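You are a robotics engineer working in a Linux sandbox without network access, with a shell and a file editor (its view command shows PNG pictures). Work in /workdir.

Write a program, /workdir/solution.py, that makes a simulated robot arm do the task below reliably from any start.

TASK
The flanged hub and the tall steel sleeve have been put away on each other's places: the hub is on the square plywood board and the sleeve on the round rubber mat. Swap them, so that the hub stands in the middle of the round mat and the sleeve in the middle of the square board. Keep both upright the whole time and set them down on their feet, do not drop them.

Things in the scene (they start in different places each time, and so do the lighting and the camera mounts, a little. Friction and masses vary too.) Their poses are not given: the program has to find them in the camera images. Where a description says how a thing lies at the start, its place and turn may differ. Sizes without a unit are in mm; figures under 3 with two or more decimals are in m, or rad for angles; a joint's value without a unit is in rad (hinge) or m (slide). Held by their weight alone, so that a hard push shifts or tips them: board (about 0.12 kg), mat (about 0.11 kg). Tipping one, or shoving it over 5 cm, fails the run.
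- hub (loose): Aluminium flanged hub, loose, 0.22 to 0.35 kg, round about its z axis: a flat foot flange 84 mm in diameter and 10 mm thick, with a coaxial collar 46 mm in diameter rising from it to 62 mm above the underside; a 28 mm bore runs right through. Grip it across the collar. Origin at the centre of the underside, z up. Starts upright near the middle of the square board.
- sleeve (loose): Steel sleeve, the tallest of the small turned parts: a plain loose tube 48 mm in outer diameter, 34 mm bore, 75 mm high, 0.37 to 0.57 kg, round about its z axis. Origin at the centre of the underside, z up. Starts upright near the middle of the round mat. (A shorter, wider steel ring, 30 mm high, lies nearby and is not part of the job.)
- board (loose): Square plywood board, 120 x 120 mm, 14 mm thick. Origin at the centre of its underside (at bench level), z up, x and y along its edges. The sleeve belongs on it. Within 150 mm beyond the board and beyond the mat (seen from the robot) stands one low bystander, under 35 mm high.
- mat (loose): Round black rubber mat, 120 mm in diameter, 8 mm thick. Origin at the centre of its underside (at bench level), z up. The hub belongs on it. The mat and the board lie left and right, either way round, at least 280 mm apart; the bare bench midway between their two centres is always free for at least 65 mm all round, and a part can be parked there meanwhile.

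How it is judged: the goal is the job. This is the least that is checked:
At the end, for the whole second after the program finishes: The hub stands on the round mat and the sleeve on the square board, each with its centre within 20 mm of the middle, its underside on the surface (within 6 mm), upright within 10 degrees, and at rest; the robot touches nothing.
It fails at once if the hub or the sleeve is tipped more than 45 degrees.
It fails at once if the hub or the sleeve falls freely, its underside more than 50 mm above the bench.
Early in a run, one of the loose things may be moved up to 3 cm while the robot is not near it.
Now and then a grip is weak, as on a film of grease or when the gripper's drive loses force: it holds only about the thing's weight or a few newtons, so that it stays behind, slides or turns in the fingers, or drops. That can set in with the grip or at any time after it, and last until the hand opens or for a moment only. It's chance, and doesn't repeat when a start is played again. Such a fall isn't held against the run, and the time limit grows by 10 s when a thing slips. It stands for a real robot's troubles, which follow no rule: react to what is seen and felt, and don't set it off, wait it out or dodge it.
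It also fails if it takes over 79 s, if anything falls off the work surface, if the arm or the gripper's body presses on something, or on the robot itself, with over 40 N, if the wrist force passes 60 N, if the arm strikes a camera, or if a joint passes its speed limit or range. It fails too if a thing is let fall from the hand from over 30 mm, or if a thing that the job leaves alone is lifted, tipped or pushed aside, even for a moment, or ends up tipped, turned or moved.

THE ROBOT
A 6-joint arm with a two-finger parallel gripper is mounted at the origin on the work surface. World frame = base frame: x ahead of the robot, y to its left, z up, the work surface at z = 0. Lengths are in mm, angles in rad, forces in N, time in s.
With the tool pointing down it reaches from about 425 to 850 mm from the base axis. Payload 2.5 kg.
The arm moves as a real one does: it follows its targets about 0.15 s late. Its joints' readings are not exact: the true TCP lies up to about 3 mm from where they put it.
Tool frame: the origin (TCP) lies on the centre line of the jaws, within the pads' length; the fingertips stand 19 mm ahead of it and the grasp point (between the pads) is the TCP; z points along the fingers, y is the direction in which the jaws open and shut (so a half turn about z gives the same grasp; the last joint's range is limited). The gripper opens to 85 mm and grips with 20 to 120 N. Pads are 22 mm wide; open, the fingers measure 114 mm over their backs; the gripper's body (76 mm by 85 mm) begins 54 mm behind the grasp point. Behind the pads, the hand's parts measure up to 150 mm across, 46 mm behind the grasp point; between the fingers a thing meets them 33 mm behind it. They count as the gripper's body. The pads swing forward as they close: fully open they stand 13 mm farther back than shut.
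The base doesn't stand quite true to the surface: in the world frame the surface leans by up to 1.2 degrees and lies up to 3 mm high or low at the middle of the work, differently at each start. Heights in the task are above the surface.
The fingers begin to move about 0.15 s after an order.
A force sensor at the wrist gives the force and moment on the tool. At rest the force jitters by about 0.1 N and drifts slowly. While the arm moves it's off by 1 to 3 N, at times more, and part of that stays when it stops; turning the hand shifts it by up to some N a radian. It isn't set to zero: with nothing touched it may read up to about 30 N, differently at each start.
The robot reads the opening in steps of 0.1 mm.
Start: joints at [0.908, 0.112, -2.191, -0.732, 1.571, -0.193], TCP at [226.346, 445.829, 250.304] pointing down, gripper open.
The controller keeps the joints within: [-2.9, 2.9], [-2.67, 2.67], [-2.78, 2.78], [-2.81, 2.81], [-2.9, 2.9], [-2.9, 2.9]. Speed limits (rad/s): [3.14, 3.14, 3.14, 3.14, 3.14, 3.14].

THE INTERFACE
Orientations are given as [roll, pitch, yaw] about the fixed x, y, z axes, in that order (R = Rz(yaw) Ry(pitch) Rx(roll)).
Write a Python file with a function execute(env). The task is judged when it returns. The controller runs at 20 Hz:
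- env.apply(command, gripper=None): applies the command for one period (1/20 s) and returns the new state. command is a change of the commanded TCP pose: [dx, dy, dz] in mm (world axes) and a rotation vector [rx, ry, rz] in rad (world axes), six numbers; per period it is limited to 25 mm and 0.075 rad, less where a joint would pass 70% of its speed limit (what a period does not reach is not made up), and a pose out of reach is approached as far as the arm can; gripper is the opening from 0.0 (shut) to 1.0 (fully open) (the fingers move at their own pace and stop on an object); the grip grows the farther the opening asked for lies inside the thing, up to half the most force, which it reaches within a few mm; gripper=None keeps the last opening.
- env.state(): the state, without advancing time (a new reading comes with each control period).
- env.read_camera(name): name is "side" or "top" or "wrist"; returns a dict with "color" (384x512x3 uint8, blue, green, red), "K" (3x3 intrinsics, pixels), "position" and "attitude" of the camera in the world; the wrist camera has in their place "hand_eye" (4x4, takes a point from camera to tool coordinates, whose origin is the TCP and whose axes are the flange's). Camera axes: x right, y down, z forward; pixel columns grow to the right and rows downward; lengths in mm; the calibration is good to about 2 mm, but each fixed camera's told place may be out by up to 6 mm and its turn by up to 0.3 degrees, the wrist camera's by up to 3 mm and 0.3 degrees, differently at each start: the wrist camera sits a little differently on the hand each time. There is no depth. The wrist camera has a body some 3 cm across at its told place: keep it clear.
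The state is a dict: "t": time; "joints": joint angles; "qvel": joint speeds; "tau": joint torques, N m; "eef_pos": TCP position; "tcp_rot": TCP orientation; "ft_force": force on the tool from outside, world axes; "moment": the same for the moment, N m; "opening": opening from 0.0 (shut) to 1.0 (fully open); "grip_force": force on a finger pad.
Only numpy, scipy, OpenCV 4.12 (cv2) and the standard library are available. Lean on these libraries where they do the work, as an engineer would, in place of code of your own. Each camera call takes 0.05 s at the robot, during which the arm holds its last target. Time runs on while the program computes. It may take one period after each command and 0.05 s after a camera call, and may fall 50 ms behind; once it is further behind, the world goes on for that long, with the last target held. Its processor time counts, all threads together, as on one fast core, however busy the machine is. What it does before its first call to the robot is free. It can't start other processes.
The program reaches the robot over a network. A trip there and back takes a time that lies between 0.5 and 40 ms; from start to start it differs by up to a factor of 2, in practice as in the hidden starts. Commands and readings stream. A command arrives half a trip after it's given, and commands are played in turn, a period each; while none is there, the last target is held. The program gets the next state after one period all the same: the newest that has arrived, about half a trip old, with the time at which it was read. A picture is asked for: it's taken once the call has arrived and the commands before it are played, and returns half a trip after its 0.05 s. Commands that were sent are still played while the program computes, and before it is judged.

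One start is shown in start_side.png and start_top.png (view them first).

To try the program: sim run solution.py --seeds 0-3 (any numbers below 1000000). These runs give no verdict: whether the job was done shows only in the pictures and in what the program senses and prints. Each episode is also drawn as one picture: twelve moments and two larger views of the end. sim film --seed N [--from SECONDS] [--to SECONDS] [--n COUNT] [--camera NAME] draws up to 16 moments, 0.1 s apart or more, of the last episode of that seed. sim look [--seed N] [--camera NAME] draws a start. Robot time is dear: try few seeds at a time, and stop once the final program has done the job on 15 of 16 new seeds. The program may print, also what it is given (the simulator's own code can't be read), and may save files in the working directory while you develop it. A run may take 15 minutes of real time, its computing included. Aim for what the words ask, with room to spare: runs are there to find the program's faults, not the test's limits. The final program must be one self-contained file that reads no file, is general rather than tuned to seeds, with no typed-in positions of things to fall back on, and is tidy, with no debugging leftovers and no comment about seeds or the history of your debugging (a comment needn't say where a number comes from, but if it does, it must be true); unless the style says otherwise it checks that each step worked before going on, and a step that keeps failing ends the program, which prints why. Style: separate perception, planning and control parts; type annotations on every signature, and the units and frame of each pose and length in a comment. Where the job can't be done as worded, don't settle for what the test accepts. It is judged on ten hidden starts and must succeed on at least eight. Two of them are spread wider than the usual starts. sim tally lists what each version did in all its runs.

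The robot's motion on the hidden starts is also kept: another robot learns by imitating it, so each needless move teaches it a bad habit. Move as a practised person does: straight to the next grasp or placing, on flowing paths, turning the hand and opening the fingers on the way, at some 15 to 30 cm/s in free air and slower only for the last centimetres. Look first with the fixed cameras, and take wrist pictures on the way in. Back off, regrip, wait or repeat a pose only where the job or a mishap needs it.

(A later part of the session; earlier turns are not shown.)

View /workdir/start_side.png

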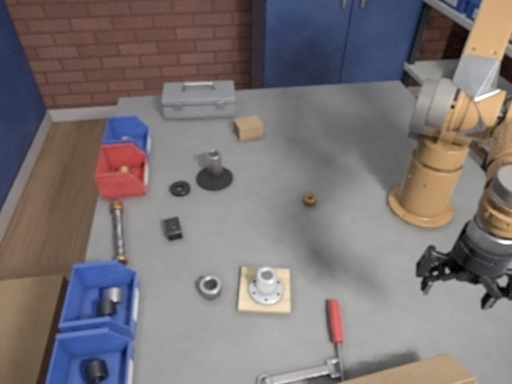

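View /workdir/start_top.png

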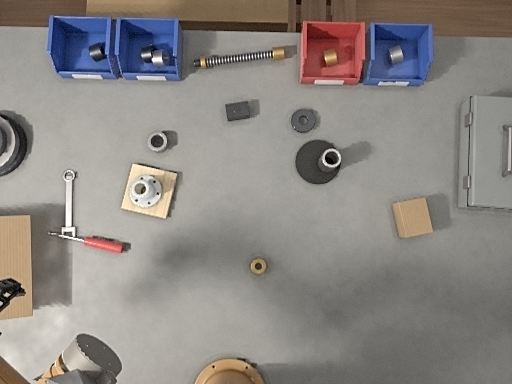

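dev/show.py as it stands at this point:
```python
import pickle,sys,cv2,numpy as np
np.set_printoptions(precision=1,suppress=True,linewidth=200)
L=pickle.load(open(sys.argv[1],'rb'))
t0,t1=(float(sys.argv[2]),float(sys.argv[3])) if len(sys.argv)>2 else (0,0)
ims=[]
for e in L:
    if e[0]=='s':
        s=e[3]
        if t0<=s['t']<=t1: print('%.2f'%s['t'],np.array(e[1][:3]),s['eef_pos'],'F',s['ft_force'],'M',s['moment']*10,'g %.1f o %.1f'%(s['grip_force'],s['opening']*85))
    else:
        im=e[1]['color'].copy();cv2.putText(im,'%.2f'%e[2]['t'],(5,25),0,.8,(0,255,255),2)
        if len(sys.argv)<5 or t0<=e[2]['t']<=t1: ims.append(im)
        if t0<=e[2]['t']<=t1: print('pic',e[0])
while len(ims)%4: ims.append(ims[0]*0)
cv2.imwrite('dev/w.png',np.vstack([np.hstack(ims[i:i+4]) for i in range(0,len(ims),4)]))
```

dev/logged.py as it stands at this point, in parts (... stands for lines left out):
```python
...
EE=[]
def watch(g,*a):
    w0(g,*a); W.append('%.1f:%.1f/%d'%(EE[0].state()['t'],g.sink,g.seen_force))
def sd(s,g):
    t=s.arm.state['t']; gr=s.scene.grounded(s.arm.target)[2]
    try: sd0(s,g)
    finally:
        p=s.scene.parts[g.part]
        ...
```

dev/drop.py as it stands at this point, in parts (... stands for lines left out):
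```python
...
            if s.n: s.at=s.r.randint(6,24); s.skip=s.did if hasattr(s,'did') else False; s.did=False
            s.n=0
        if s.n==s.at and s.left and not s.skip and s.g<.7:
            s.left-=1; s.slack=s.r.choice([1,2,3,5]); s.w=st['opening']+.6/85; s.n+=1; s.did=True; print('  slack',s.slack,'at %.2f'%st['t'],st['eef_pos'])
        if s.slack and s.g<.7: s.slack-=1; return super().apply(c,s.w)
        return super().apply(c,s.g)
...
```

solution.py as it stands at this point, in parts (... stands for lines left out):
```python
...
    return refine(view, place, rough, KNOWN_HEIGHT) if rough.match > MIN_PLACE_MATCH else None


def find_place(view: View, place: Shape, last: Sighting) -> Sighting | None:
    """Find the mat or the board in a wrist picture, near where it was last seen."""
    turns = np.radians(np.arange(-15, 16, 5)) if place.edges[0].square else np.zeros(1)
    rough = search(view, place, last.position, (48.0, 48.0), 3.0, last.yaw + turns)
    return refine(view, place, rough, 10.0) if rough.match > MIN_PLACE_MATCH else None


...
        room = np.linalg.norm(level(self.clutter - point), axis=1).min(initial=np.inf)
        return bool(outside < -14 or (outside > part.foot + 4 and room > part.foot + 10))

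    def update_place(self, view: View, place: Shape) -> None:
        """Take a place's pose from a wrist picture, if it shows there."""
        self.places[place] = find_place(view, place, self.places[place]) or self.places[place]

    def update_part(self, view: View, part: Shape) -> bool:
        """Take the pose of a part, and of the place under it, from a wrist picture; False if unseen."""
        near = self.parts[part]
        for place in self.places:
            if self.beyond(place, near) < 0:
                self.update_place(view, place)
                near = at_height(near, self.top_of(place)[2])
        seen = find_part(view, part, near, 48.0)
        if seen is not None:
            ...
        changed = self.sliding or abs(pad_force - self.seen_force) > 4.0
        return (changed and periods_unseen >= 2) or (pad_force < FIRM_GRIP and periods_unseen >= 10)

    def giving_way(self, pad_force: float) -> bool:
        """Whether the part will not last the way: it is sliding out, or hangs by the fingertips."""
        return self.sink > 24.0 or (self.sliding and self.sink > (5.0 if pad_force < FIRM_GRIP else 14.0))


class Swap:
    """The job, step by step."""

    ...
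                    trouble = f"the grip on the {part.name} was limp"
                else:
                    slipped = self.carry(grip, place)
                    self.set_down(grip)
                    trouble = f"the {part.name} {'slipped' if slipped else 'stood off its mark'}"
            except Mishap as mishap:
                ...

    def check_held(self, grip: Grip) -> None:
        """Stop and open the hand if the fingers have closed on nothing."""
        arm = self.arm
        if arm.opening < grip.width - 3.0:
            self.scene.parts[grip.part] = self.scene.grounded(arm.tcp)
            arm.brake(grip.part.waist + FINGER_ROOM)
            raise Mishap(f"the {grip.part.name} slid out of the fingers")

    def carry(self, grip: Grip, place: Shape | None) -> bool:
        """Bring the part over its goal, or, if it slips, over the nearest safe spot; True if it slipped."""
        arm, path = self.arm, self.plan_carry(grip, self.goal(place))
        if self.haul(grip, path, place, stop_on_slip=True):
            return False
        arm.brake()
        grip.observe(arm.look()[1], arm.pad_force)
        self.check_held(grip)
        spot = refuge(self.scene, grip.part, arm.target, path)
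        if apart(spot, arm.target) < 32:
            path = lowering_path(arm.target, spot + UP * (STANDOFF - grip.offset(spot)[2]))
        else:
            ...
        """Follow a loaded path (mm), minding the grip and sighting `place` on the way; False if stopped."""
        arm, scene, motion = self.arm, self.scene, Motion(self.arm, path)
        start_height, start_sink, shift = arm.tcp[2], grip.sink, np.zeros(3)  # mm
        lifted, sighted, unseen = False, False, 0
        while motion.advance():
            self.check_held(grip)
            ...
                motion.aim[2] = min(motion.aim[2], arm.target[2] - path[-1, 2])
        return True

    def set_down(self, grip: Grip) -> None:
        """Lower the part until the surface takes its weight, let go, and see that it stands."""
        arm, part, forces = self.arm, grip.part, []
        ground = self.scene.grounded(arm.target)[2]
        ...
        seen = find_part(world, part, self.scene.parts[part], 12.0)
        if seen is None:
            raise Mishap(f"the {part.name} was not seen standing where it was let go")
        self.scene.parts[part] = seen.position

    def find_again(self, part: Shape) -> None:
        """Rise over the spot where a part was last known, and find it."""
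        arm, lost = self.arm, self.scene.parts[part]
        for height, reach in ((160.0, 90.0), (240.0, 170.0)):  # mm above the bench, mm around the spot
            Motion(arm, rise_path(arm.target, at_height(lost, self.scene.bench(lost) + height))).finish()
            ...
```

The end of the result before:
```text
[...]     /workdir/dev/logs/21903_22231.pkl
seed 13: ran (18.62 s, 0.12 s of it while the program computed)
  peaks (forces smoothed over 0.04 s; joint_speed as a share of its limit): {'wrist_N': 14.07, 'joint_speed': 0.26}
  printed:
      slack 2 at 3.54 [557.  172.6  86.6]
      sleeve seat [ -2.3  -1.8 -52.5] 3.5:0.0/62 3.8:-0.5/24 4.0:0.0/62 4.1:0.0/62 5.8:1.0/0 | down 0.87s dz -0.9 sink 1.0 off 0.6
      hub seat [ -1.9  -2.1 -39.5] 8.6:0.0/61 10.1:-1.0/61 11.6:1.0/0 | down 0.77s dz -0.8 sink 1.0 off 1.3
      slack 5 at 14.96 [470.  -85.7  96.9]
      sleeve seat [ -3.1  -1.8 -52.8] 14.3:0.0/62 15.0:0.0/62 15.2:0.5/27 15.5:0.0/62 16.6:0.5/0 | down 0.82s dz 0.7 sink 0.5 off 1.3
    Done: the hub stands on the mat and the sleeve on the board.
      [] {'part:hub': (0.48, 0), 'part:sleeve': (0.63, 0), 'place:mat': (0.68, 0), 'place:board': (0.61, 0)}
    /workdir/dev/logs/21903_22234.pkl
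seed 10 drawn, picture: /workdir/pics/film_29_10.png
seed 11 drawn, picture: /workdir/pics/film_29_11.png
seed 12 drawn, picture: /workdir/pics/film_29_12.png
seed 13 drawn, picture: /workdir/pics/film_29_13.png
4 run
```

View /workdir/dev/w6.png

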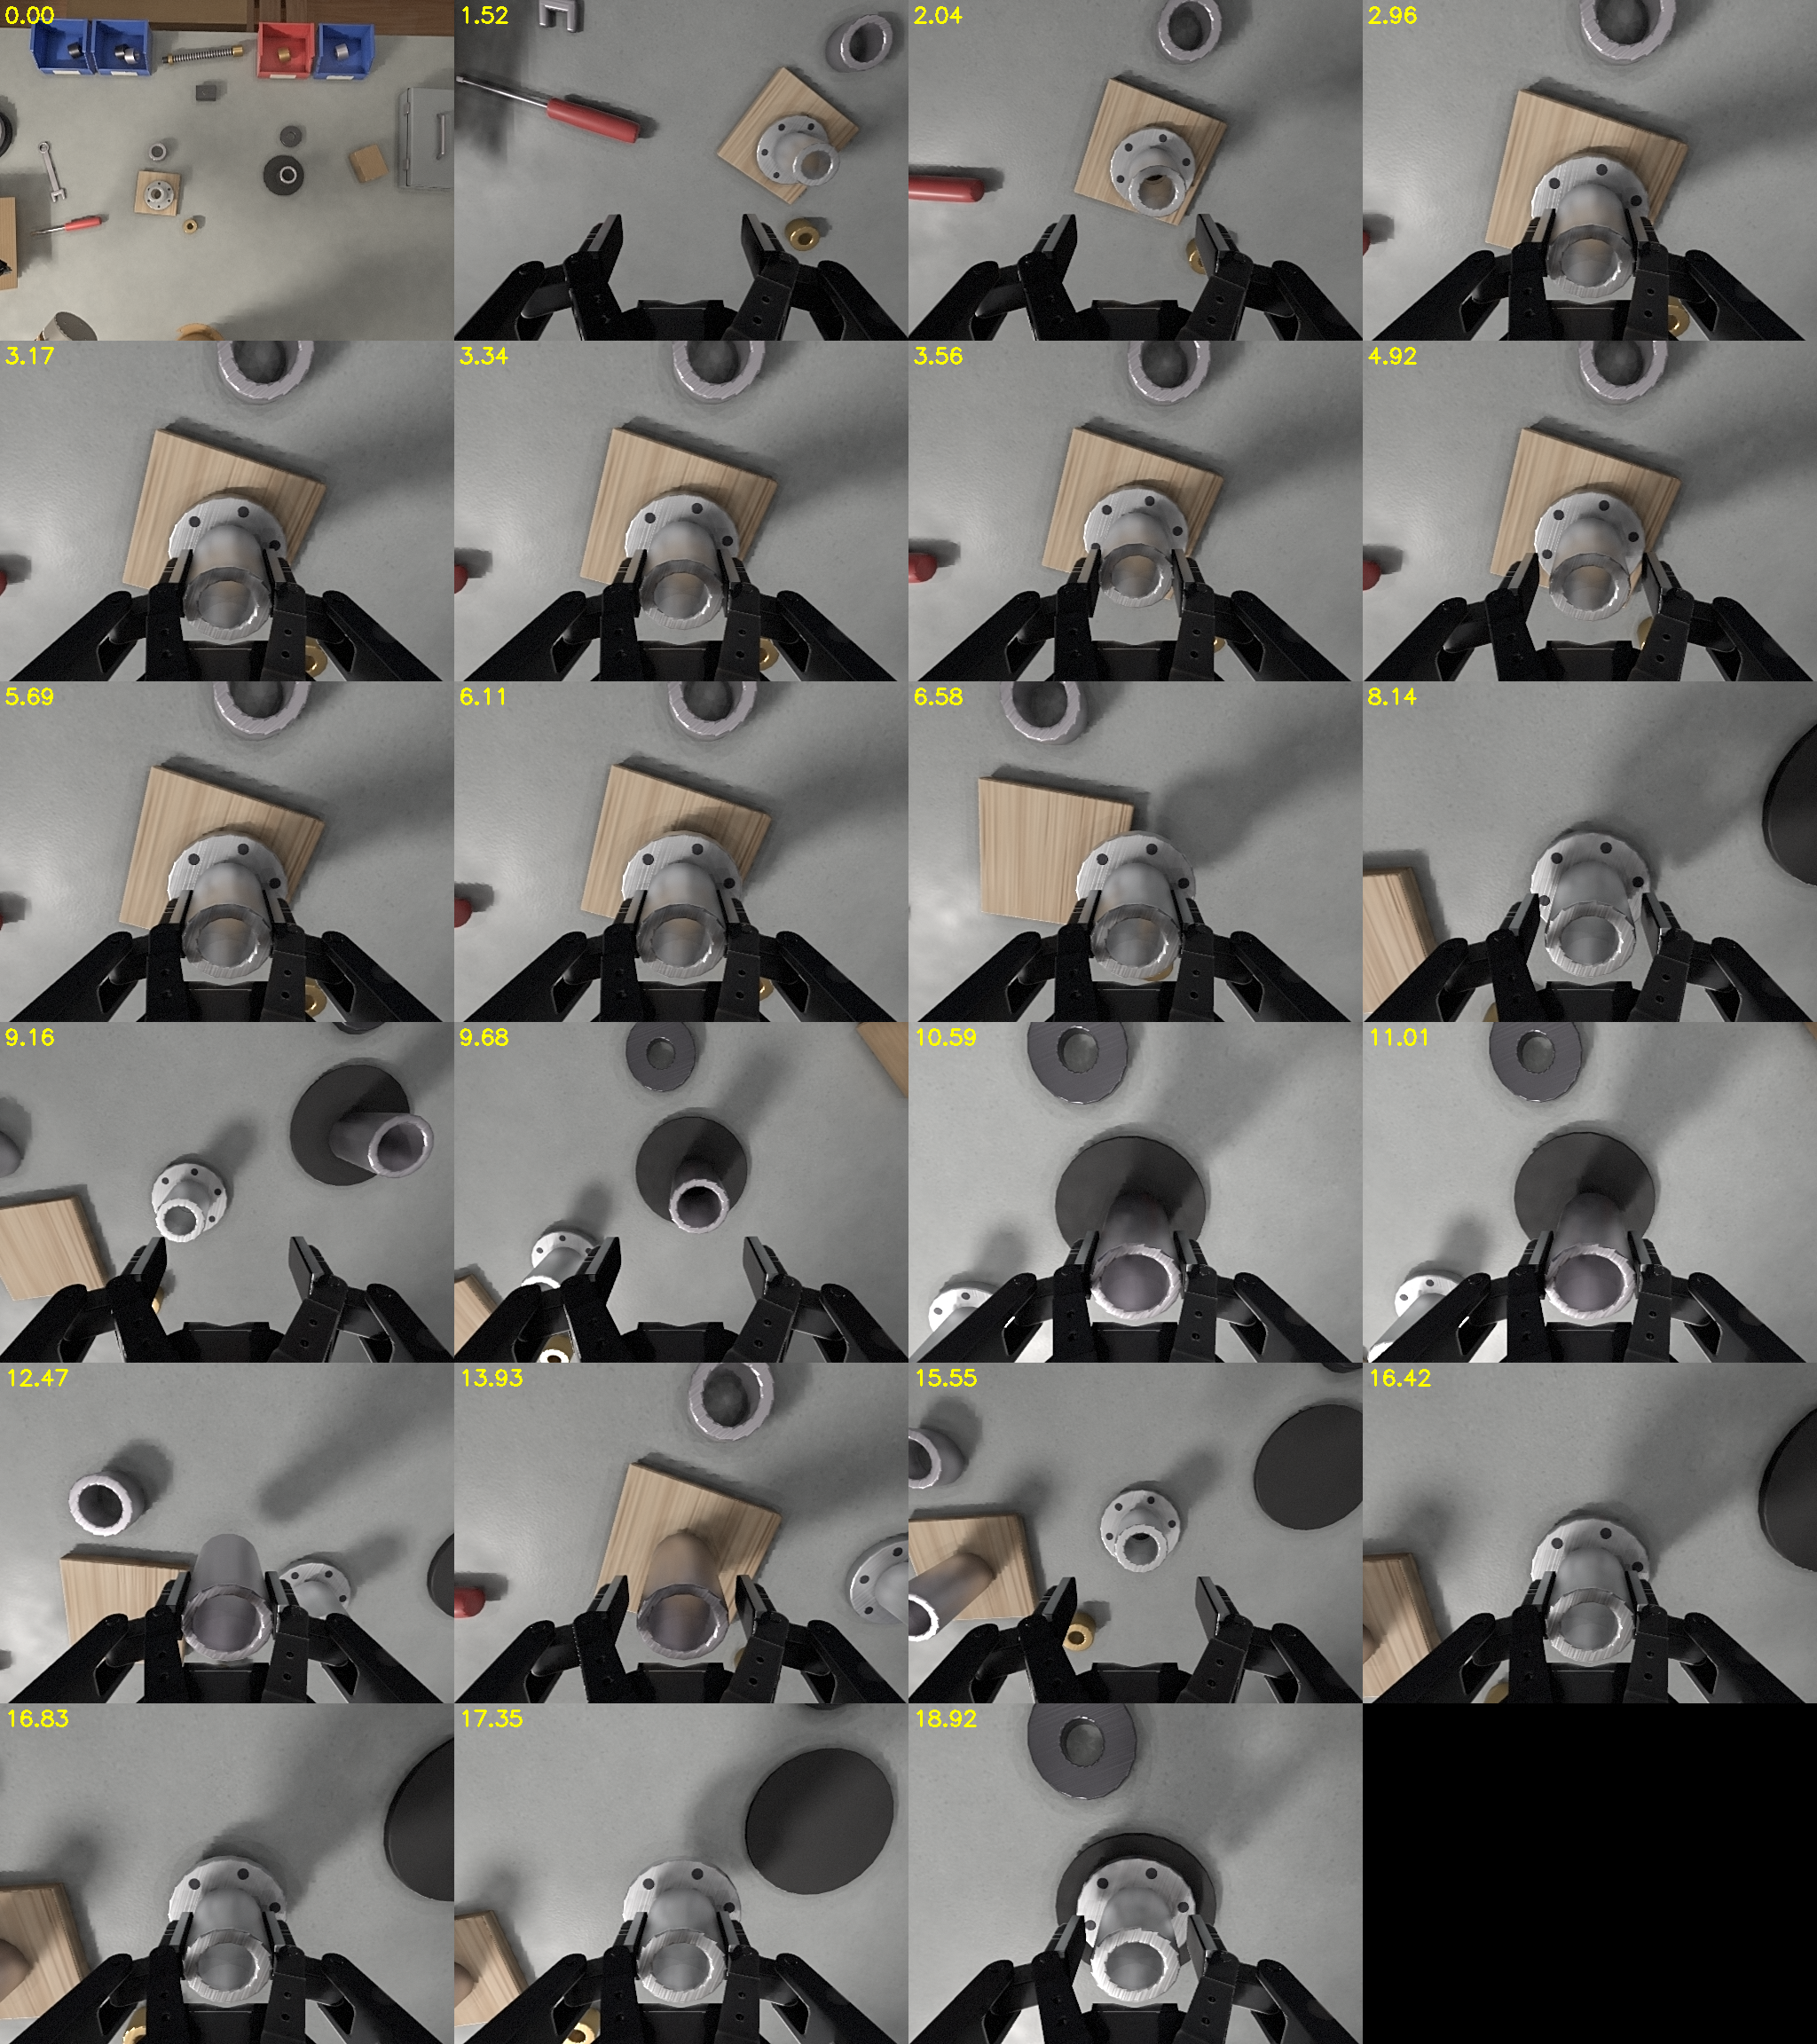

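```bash
cd /workdir; python3 - <<'E'
s=open('solution.py').read()
def rep(a,b):
    global s
    assert s.count(a)==1,(s.count(a),a); s=s.replace(a,b)
def between(a,b,new):
    global s
    i=s.index(a);j=s.index(b,i); s=s[:i]+new+s[j:]
rep('''last: Sighting) -> Sighting | None:
    """Find the mat or the board in a wrist picture, near where it was last seen."""''','''last: Sighting, height_play: float) -> Sighting | None:
    """Find the mat or the board in a wrist picture, near where it was last seen; `height_play` in mm."""''')
rep("refine(view, place, rough, 10.0)","refine(view, place, rough, height_play)")
between("    def update_place","    def update_part",'''    def update_place(self, view: View, place: Shape, height_play: float = KNOWN_HEIGHT) -> None:
        """Take a place's pose from a wrist picture, if it shows there; `height_play` in mm."""
        self.places[place] = find_place(view, place, self.places[place], height_play) or self.places[place]

''')
rep("                self.update_place(view, place)\n","                self.update_place(view, place, height_play=10.0)\n")
between("    def giving_way","class Swap",'''    def giving_way(self, pad_force: float) -> bool:
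        """Whether the part, with `pad_force` N on a pad, is sliding out or hangs by the fingertips."""
        return self.sink > 22.0 or (self.sliding and (pad_force < FIRM_GRIP or self.sink > 12.0))


''')
between("        arm, path = self.arm, self.plan_carry","        if apart(spot",'''        arm = self.arm
        path = route = self.plan_carry(grip, self.goal(place))
        while True:
            if self.haul(grip, path, place, stop_on_slip=True):
                return False
            arm.brake()
            grip.observe(arm.look()[1], arm.pad_force)
            self.check_held(grip)
            if arm.pad_force < FIRM_GRIP or grip.giving_way(arm.pad_force):
                break
            path = self.plan_carry(grip, self.goal(place))  # the grip has caught again
        spot = refuge(self.scene, grip.part, arm.target, route)
''')
rep("self.set_down(grip)","self.set_down(grip, place)")
rep("def set_down(self, grip: Grip) -> None:","def set_down(self, grip: Grip, place: Shape | None) -> None:")
rep("let go, and see that it stands.","let go, and see it and `place`.")
rep('''        self.scene.parts[part] = seen.position

    def find_again''','''        self.scene.parts[part] = seen.position
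        if place is not None and self.scene.beyond(place, seen.position) < 0:
            self.scene.update_place(world, place)

    def find_again''')
rep("        lifted, sighted, unseen = False, False, 0","        lifted, sighted, unseen = path[:, 2].max() < start_height + 15, False, 0")
open('solution.py','w').write(s)
E
sed -i 's/def sd(s,g):/def sd(s,g,pl):/; s/try: sd0(s,g)/try: sd0(s,g,pl)/' dev/logged.py
sed -i 's/+.6\/85/+2.2\/85/; s/choice(\[1,2,3,5\])/choice([1,2,2,4])/' dev/drop.py
sim run dev/drop.py --seeds 14-17
```

```text
seed 14: ran (23.55 s, 0.3 s of it while the program computed)
  peaks (forces smoothed over 0.04 s; joint_speed as a share of its limit): {'wrist_N': 33.37, 'joint_speed': 0.25}
  printed:
      slack 2 at 4.54 [575.8 -37.8  93.4]
    6.5 s: the sleeve slid out of the fingers
    10.6 s: the fingers closed to 38 mm, not on the sleeve
    13.5 s: the fingers closed to 38 mm, not on the sleeve
    16.4 s: the fingers closed to 38 mm, not on the sleeve
    19.3 s: the fingers closed to 38 mm, not on the sleeve
    22.2 s: the fingers closed to 38 mm, not on the sleeve
    Stopped: 6 tries at moving the sleeve failed; in the last, the fingers closed to 38 mm, not on the sleeve.
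      ['3.5:-1.5/66', '3.8:-2.0/66', '4.4:-2.0/66', '4.8:5.5/0'] {'part:hub': (0.76, 0), 'part:sleeve': (0.61, 1), 'place:mat': (0.69, 0)}
    /workdir/dev/logs/21989_29504.pkl
seed 15: ran (30.82 s, 0.19 s of it while the program computed)
  peaks (forces smoothed over 0.04 s; joint_speed as a share of its limit): {'wrist_N': 15.59, 'joint_speed': 0.35}
  printed:
      slack 2 at 3.81 [489.3 120.   84.2]
    5.1 s: the hub slid out of the fingers
      hub seat [ -1.    1.9 -39.5] 3.4:0.0/61 4.1:0.5/0 7.3:0.5/61 7.5:0.5/61 9.2:0.5/0 | down 0.92s dz -1.8 sink 0.5 off 0.7
      sleeve seat [ -3.6   2.9 -52.3] 12.0:-2.0/11 12.2:10.5/7 12.4:29.0/10 12.5:33.5/10 13.6:28.0/0 | down 1.12s dz -6.3 sink 28.0 off 12.8
    13.6 s: the sleeve slipped
      slack 2 at 14.76 [ 481.2 -288.1   44.8]
      sleeve seat [  1.5   2.7 -51.8] 14.9:0.0/54 15.1:28.0/0 15.3:31.0/61 15.5:31.0/61 16.1:30.5/0 | down 0.62s dz 3.5 sink 30.5 off 34.9
    16.1 s: the sleeve slipped
      sleeve seat [ -1.3   2.4 -52.2] 17.5:0.0/64 19.2:0.0/64 20.7:1.0/0 | down 0.82s dz -0.2 sink 1.0 off 5.2
      slack 2 at 23.58 [473.6 -59.3  39.6]
    25.0 s: the hub slid out of the fingers
      hub seat [ -1.2   2.2 -39.3] 23.8:0.5/61 23.9:17.5/0 24.1:36.5/0 26.7:-1.5/61 27.4:-1.5/61 28.8:-1.0/0 | down 0.67s dz 2.2 sink -1.0 off 1.4
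    Done: the hub stands on the mat and the sleeve on the board.
      [] {'part:hub': (0.55, 0), 'part:sleeve': (0.55, 0), 'place:board': (0.53, 0), 'place:mat': (0.43, 0)}
    /workdir/dev/logs/22018_29508.pkl
seed 16: ran (28.45 s, 0.13 s of it while the program computed)
  peaks (forces smoothed over 0.04 s; joint_speed as a share of its limit): {'wrist_N': 13.49, 'joint_speed': 0.3}
  printed:
      slack 4 at 3.90 [568.8 173.7  95.2]
    5.4 s: the sleeve slid out of the fingers
      sleeve seat [ -2.4   0.9 -52.3] 3.4:0.0/62 4.1:-2.0/0 7.5:-0.5/62 7.6:-0.5/62 9.2:0.5/0 | down 0.86s dz 0.0 sink 0.5 off 1.4
      slack 4 at 12.84 [499.9 -60.3  85.3]
    14.2 s: the hub slid out of the fingers
      hub seat [ -1.6   0.3 -39.2] 12.1:0.0/61 13.1:3.0/0 13.3:33.5/0 16.2:-1.5/61 17.0:-0.5/61 18.6:-0.5/0 | down 0.82s dz 0.6 sink -0.5 off 6.1
      slack 2 at 21.38 [574.3  24.5  55.7]
    22.7 s: the sleeve slid out of the fingers
      sleeve seat [ -3.3   0.2 -52.1] 21.5:0.0/62 21.7:10.0/4 21.9:45.0/0 24.4:0.0/62 24.9:0.0/62 26.4:0.5/0 | down 0.82s dz -0.2 sink 0.5 off 4.0
    Done: the hub stands on the mat and the sleeve on the board.
      [] {'part:hub': (0.56, 0), 'part:sleeve': (0.59, 0), 'place:mat': (0.51, 0), 'place:board': (0.5, 0)}
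    /workdir/dev/logs/21991_29507.pkl
seed 17: ran (28.07 s, 0.12 s of it while the program computed)
  peaks (forces smoothed over 0.04 s; joint_speed as a share of its limit): {'wrist_N': 19.85, 'joint_speed': 0.39}
  printed:
      slack 2 at 3.40 [570.4 239.4  77.9]
      hub seat [ -2.5  -0.2 -39.5] 3.4:0.5/61 3.7:2.5/0 3.8:35.0/61 4.0:35.0/61 4.4:35.0/61 4.6:35.0/61 6.1:35.0/0 | down 0.97s dz -2.5 sink 35.0 off 42.4
    6.1 s: the hub slipped
      hub seat [ -1.4  -0.5 -39.1] 7.4:-0.5/61 7.8:-0.5/61 9.5:0.0/0 | down 0.97s dz -2.7 sink 0.0 off 1.9
      slack 2 at 13.07 [595.5   0.4  98.7]
    14.3 s: the sleeve slid out of the fingers
      sleeve seat [ -1.9   0.1 -52.3] 12.3:0.0/62 13.3:2.0/0 16.0:0.5/62 16.5:0.5/62 18.1:0.5/0 | down 0.87s dz -0.3 sink 0.5 off 2.4
      slack 1 at 21.42 [519.5   8.3  85.6]
      hub seat [ -3.6  -0.4 -39.9] 21.0:0.0/61 21.5:0.0/61 21.7:8.0/0 21.9:40.5/61 22.1:40.5/61 22.8:43.0/0 | down 0.52s dz -5.9 sink 43.0 off 38.0
    22.8 s: the hub slipped
      hub seat [ -4.1   2.6 -39.3] 24.2:0.0/67 24.3:0.0/68 26.1:0.0/0 | down 1.11s dz -5.1 sink 0.0 off 4.2
    Done: the hub stands on the mat and the sleeve on the board.
      [] {'part:hub': (0.4, 0), 'part:sleeve': (0.61, 0), 'place:board': (0.51, 0), 'place:mat': (0.43, 0)}
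    /workdir/dev/logs/21997_29509.pkl
seed 14 drawn, picture: /workdir/pics/film_33_14.png
seed 15 drawn, picture: /workdir/pics/film_33_15.png
seed 16 drawn, picture: /workdir/pics/film_33_16.png
seed 17 drawn, picture: /workdir/pics/film_33_17.png
4 run
```

View /workdir/pics/film_33_14.png

```bash
cd /workdir; python3 dev/show.py dev/logs/21989_29504.pkl 2.2 9.5 x | head -75; sim tally | tail -4
```

View /workdir/dev/w.png

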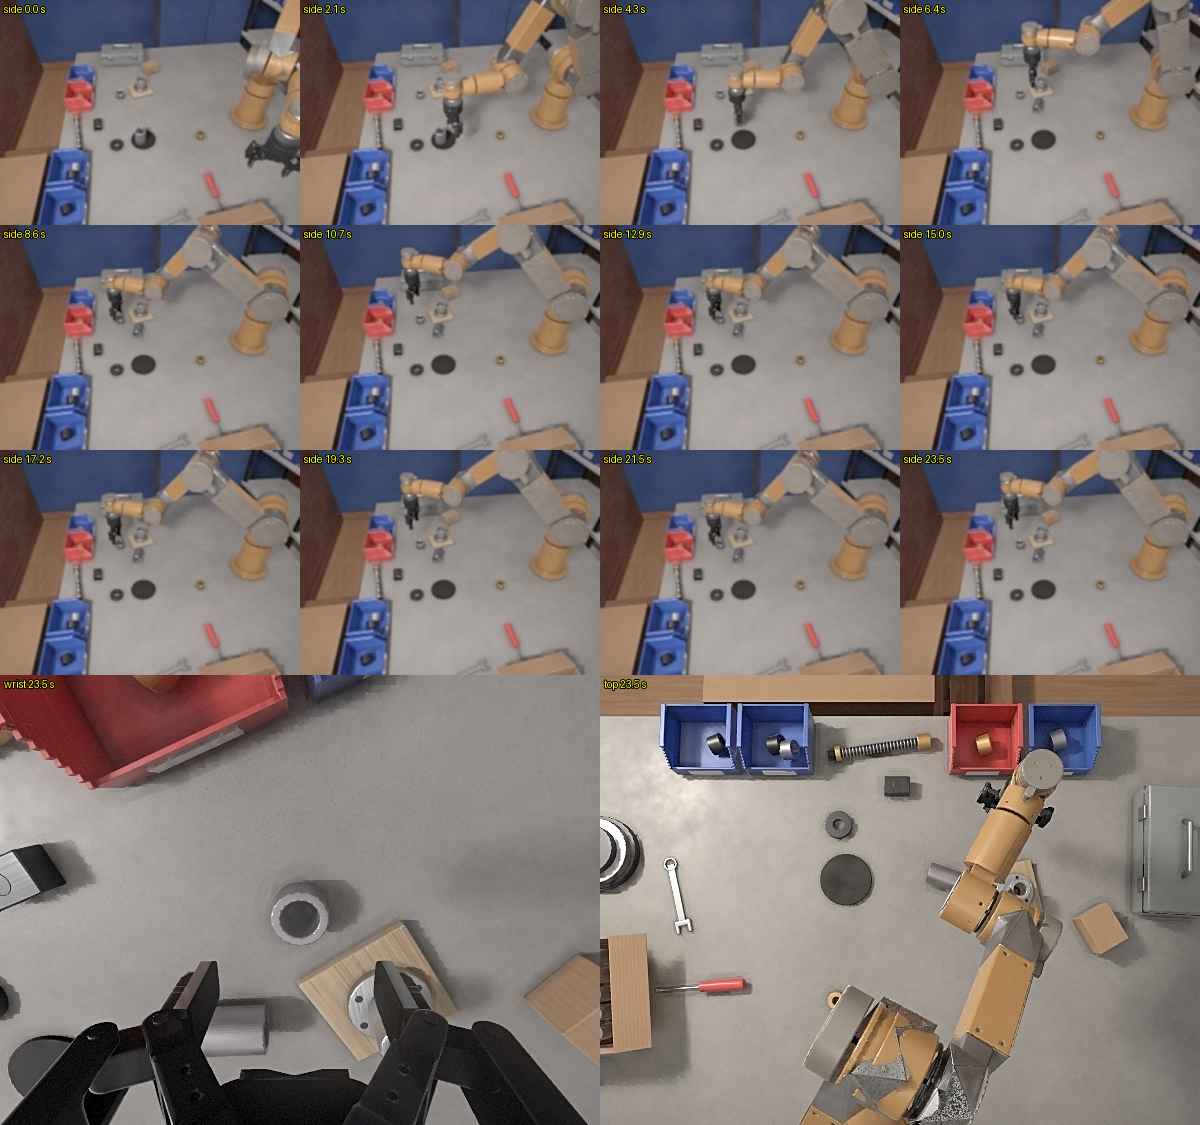

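```text
2.21 [ 5.3 -5.6 -3.9] [544.5 122.1 137.5] F [ 4.4  3.6 -1. ] M [-0.9 -0.2 -1. ] g 0.0 o 75.9
2.26 [ 4.1 -4.2 -4.9] [553.2 113.  135.7] F [ 3.5  2.8 -0.6] M [-1.2 -0.3 -1. ] g 0.0 o 75.9
2.31 [ 4.  -4.1 -9.3] [560.2 105.5 132.9] F [ 4.2  3.1 -0.2] M [-1.1 -0.4 -1. ] g 0.0 o 75.9
pic wrist
2.42 [  1.3  -1.6 -12.4] [570.8  93.2 120.8] F [ 4.6  3.1 -2.3] M [-1.1 -0.9 -0.9] g 0.0 o 75.9
2.48 [ -0.4   0.1 -10.7] [572.1  90.5 115.6] F [ 2.7  2.4 -3. ] M [-1.5  0.7 -0.9] g 0.0 o 75.9
2.52 [ -0.5   0.2 -10.4] [575.1  89.8 111.3] F [4.7 4.4 0.8] M [-0.3 -0.3 -1. ] g 0.0 o 75.9
2.58 [-0.3  0.2 -8.7] [576.5  88.6 103.4] F [5.  3.2 0.6] M [-0.9 -0.3 -0.9] g 0.0 o 75.9
2.62 [-0.2  0.1 -6.9] [575.9  88.2  92.8] F [ 4.6  4.1 -1.4] M [-0.8  0.1 -0.9] g 0.0 o 75.9
2.67 [-0.1  0.1 -5. ] [574.8  88.3  82.1] F [ 4.6  3.8 -2. ] M [-0.5  0.2 -1. ] g 0.0 o 75.9
2.73 [-0.1  0.  -2.8] [574.1  88.2  73. ] F [ 3.7  3.2 -2.5] M [-0.7  0.2 -1. ] g 0.0 o 75.9
2.77 [-0.   0.  -1.6] [573.6  88.2  65.8] F [ 4.1  3.3 -2.4] M [-0.8  0.1 -0.9] g 0.0 o 75.9
2.83 [-0.   0.  -0.3] [573.3  88.3  60.5] F [ 3.2  3.5 -2.2] M [-0.6  0.2 -0.9] g 0.0 o 75.9
2.88 [0. 0. 0.] [573.3  88.2  57.3] F [ 3.4  3.6 -2.3] M [-0.6  0.2 -1. ] g 0.0 o 75.9
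2.92 [0. 0. 0.] [573.6  88.3  56. ] F [ 3.7  3.4 -2.3] M [-0.7  0.2 -1. ] g 0.0 o 75.9
2.98 [0. 0. 0.] [574.1  88.3  55.8] F [ 3.4  3.3 -1.9] M [-0.6  0.1 -1. ] g 0.0 o 75.9
3.02 [0. 0. 0.] [574.5  88.3  56. ] F [ 3.6  3.4 -2. ] M [-0.7  0.1 -1. ] g 0.0 o 72.5
3.08 [0. 0. 0.] [574.7  88.3  56.2] F [ 3.6  3.2 -1.8] M [-0.7  0.2 -0.9] g 0.0 o 65.7
3.12 [0. 0. 0.] [574.7  88.4  56.2] F [ 3.8  3.3 -1.9] M [-0.6  0.2 -1. ] g 0.0 o 58.5
3.17 [0. 0. 0.] [574.7  89.   56.2] F [3.3 6.8 0.8] M [ 5.6  2.3 -0.8] g 1.5 o 51.1
3.23 [0. 0. 0.] [575.   89.8  56.8] F [ 3.7  2.6 -4. ] M [-2.3  0.6 -0.9] g 62.2 o 46.9
pic wrist
3.34 [-0.  -0.   0.9] [575.   89.9  56.7] F [1.4 4.9 3.1] M [ 1.1  4.4 -1.1] g 62.9 o 46.9
3.39 [0.  0.  2.7] [574.9  88.9  56.4] F [3.9 3.4 0.5] M [-2.9 -0.3 -0.8] g 66.9 o 45.9
pic wrist
3.51 [ 0.  -0.   4.2] [574.1  89.   56.4] F [ 4.8  3.4 -5.6] M [-0.2 -1.1 -0.9] g 66.3 o 45.9
3.56 [0. 0. 6.] [573.2  89.1  56.5] F [ 4.5  3.7 -7.2] M [-0.  -0.5 -1. ] g 66.2 o 45.9
3.61 [0. 0. 7.] [572.   89.1  57.4] F [ 3.3  3.8 -8.4] M [-0.4  0.5 -1. ] g 66.1 o 45.9
3.66 [ 0.  -0.5  5.5] [571.6  89.   60.9] F [ 2.4  3.7 -9.2] M [-1.1  0.5 -0.9] g 66.1 o 45.9
3.71 [ 0.1 -3.6  5.8] [572.3  89.1  67.1] F [ 3.5  3.5 -7.9] M [-0.8  0.4 -0.9] g 66.1 o 45.9
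pic wrist
3.83 [ 0.2 -7.   3.9] [574.4  87.8  82.7] F [ 4.7  3.  -5.9] M [-0.7  0.4 -1. ] g 66.2 o 45.9
3.88 [ 0.2 -7.6  1.3] [575.   86.3  86.6] F [ 5.3  4.4 -5.4] M [-0.1 -1.3 -1. ] g 66.2 o 45.9
3.92 [ 0.2 -9.6  0.2] [574.2  83.8  88.3] F [ 3.6  6.3 -6.7] M [ 1.8  0.5 -1. ] g 66.2 o 45.9
3.98 [  0.3 -11.1   0. ] [573.7  78.2  89.8] F [ 3.3  5.7 -5.4] M [ 0.8  0.7 -1. ] g 66.2 o 45.9
4.03 [  0.3 -11.3   0.1] [574.2  70.3  91.4] F [ 5.1  4.9 -5.4] M [ 0.4  0.1 -0.9] g 66.2 o 45.9
4.08 [  0.3 -11.3   0.1] [574.7  60.8  92.3] F [ 5.4  4.6 -7.2] M [ 0.2 -0.3 -1. ] g 66.2 o 45.9
4.12 [  0.3 -11.3   0.2] [574.7  50.1  92.2] F [ 2.4  3.  -6.5] M [-0.5 -0.  -1. ] g 66.2 o 45.9
4.17 [  0.3 -11.3   0.2] [574.6  39.1  92. ] F [ 2.3  2.8 -7.7] M [-0.6  0.2 -0.9] g 66.3 o 45.9
4.22 [  0.3 -11.3   0.2] [574.7  27.9  92. ] F [ 3.3  4.4 -7.2] M [-0.6  0.1 -0.9] g 66.3 o 45.9
4.28 [  0.3 -11.3   0.2] [575.   16.5  92.2] F [ 2.4  3.9 -6.2] M [-0.7  0.1 -1. ] g 66.3 o 45.9
4.33 [  0.4 -16.4   0.3] [575.4   5.2  92.6] F [ 4.5  3.5 -7.6] M [-0.7 -0.2 -0.9] g 66.3 o 45.9
pic wrist
4.44 [  0.4 -16.4   0.2] [575.1 -22.7  92.5] F [ 4.2  2.1 -8.4] M [-3.8  0.3 -0.9] g 66.3 o 45.9
4.49 [  0.3 -11.3   0.1] [575.2 -31.4  92.9] F [ 3.1  1.4 -5.6] M [-3.9  0.7 -0.9] g 66.3 o 45.9
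4.54 [  0.2 -10.9   0.1] [575.8 -37.8  93.4] F [ 4.1  7.5 -6.6] M [ 3.6 -0.2 -0.9] g 66.2 o 45.9
4.59 [ 0.2 -9.4 -0.1] [576.1 -49.3  93.9] F [ 3.8  3.7 -6.5] M [-1.3  0.4 -0.9] g 66.2 o 45.9
4.64 [ 0.2 -7.7 -1.2] [576.7 -61.2  94.7] F [ 3.8  2.4 -7.5] M [-2.3  0.2 -0.9] g 66.2 o 45.9
4.69 [ 0.1 -6.2 -2.7] [577.4 -71.3  95.2] F [ 3.5  3.1 -6.8] M [-0.8 -0.1 -0.9] g 66.2 o 45.9
4.74 [ 0.1 -5.1 -4.1] [577.9 -80.9  95.3] F [ 3.5  3.1 -0.9] M [-1.   0.5 -0.9] g 0.0 o 47.8
pic wrist
4.86 [ 0.1 -4.  -3.9] [579.3 -99.2  92.4] F [-1.7  1.4 20.4] M [-9.2  9.6 -1.7] g 12.4 o 42.3
4.91 [ 0.1 -2.4 -2.3] [ 581.7 -102.8   93.2] F [ 0.8  3.1 19.1] M [-5.5  7.6 -1.4] g 10.0 o 38.2
4.96 [ 0.  -1.  -0.9] [ 583.5 -104.7   93.1] F [-0.3  5.1 25.4] M [-2.   8.9 -1.4] g 12.7 o 38.1
5.01 [0. 0. 0.] [ 585.3 -107.9   92.8] F [-0.2  4.4 34. ] M [ 0.8  7.9 -1. ] g 16.1 o 38.1
5.06 [0.  0.  0.9] [ 585.2 -111.1   91. ] F [ 2.9 -1.9 22. ] M [-17.8   7.4  -1. ] g 11.5 o 41.8
5.11 [-0.  -0.   2.6] [ 582.5 -113.1   87. ] F [ 3.8 -2.5 10. ] M [-12.7   5.   -0.9] g 5.3 o 48.9
5.16 [ 0.  -0.   4.3] [ 580.  -110.6   82.7] F [ 3.9  2.6 -1.5] M [-2.   1.5 -0.9] g 0.7 o 56.2
5.21 [0. 0. 6.] [ 578.5 -108.8   81.2] F [ 3.4  4.7 -2.5] M [ 0.3  0.5 -0.8] g 0.0 o 63.5
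5.26 [0.  0.  7.7] [ 577.8 -109.5   82.5] F [ 3.5  2.3 -3.1] M [-1.2  0.4 -0.8] g 0.0 o 70.4
5.31 [0.  0.  9.4] [ 577.6 -109.2   86.2] F [ 3.5  3.1 -3.3] M [-0.8  0.3 -0.8] g 0.0 o 75.7
5.36 [ 0.   0.  11.1] [ 577.9 -108.8   92.4] F [ 4.5  3.7 -2.5] M [-0.2  0.2 -0.8] g 0.0 o 75.9
5.41 [ 0.   0.3 10.8] [ 578.  -109.5  100.3] F [ 3.4  2.4 -2.5] M [-1.2  0.2 -0.9] g 0.0 o 75.9
5.46 [0.1 0.8 9.1] [ 577.8 -109.2  109.3] F [ 3.   2.9 -2.5] M [-0.8  0.3 -0.8] g 0.0 o 75.9
5.51 [0.1 1.3 7.3] [ 577.7 -108.8  119.3] F [ 3.   4.8 -2.2] M [-0.5  0.3 -0.9] g 0.0 o 75.9
5.56 [0.2 1.9 5.3] [ 578.1 -109.1  129.8] F [ 5.   2.  -1.5] M [-1.1  0.4 -0.8] g 0.0 o 75.9
5.61 [0.2 2.4 3.1] [ 578.7 -108.5  139.4] F [ 4.6  1.8 -1.4] M [-0.9  0.3 -0.8] g 0.0 o 75.9
5.66 [0.2 2.3 1.1] [ 579.1 -107.2  147.1] F [ 3.3  3.1 -1.5] M [-0.9  0.3 -0.9] g 0.0 o 75.9
5.71 [0.1 0.8 0.1] [ 579.3 -105.5  152.7] F [ 3.7  3.2 -0.9] M [-0.9  0.4 -0.8] g 0.0 o 75.9
pic wrist
5.83 [ 0.  -0.   0.8] [ 579.2 -100.8  157.4] F [ 3.6  3.1 -1.5] M [-0.4  0.3 -0.8] g 0.0 o 75.9
5.88 [-0.   0.   2.4] [578.8 -99.9 157. ] F [ 3.6  3.9 -2.1] M [-0.5  0.2 -0.8] g 0.0 o 75.9
5.92 [-0.   0.   4.1] [578.4 -99.4 156.8] F [ 3.4  3.4 -2.3] M [-0.6  0.3 -0.8] g 0.0 o 75.9
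5.97 [ 0.  -0.   5.7] [578.1 -99.2 157.5] F [ 3.6  3.3 -2.6] M [-0.7  0.3 -0.8] g 0.0 o 75.9
6.03 [0.  0.  7.3] [578.  -99.1 159.9] F [ 3.6  3.1 -2. ] M [-0.6  0.3 -0.8] g 0.0 o 75.9
version 5, dev/logged.py: 4 runs, on seeds 6-9; peak wrist force 17 N, highest fall 0 mm, largest shift of a thing to be left alone 0 mm
version 6, dev/drop.py: 4 runs, on seeds 10-13; peak wrist force 18 N, highest fall 0 mm, largest shift of a thing to be left alone 0 mm
version 7, dev/drop.py: 4 runs, on seeds 14-17; peak wrist force 33 N, highest fall 31 mm, largest shift of a thing to be left alone 0 mm
The program as it stands hasn't run.
```

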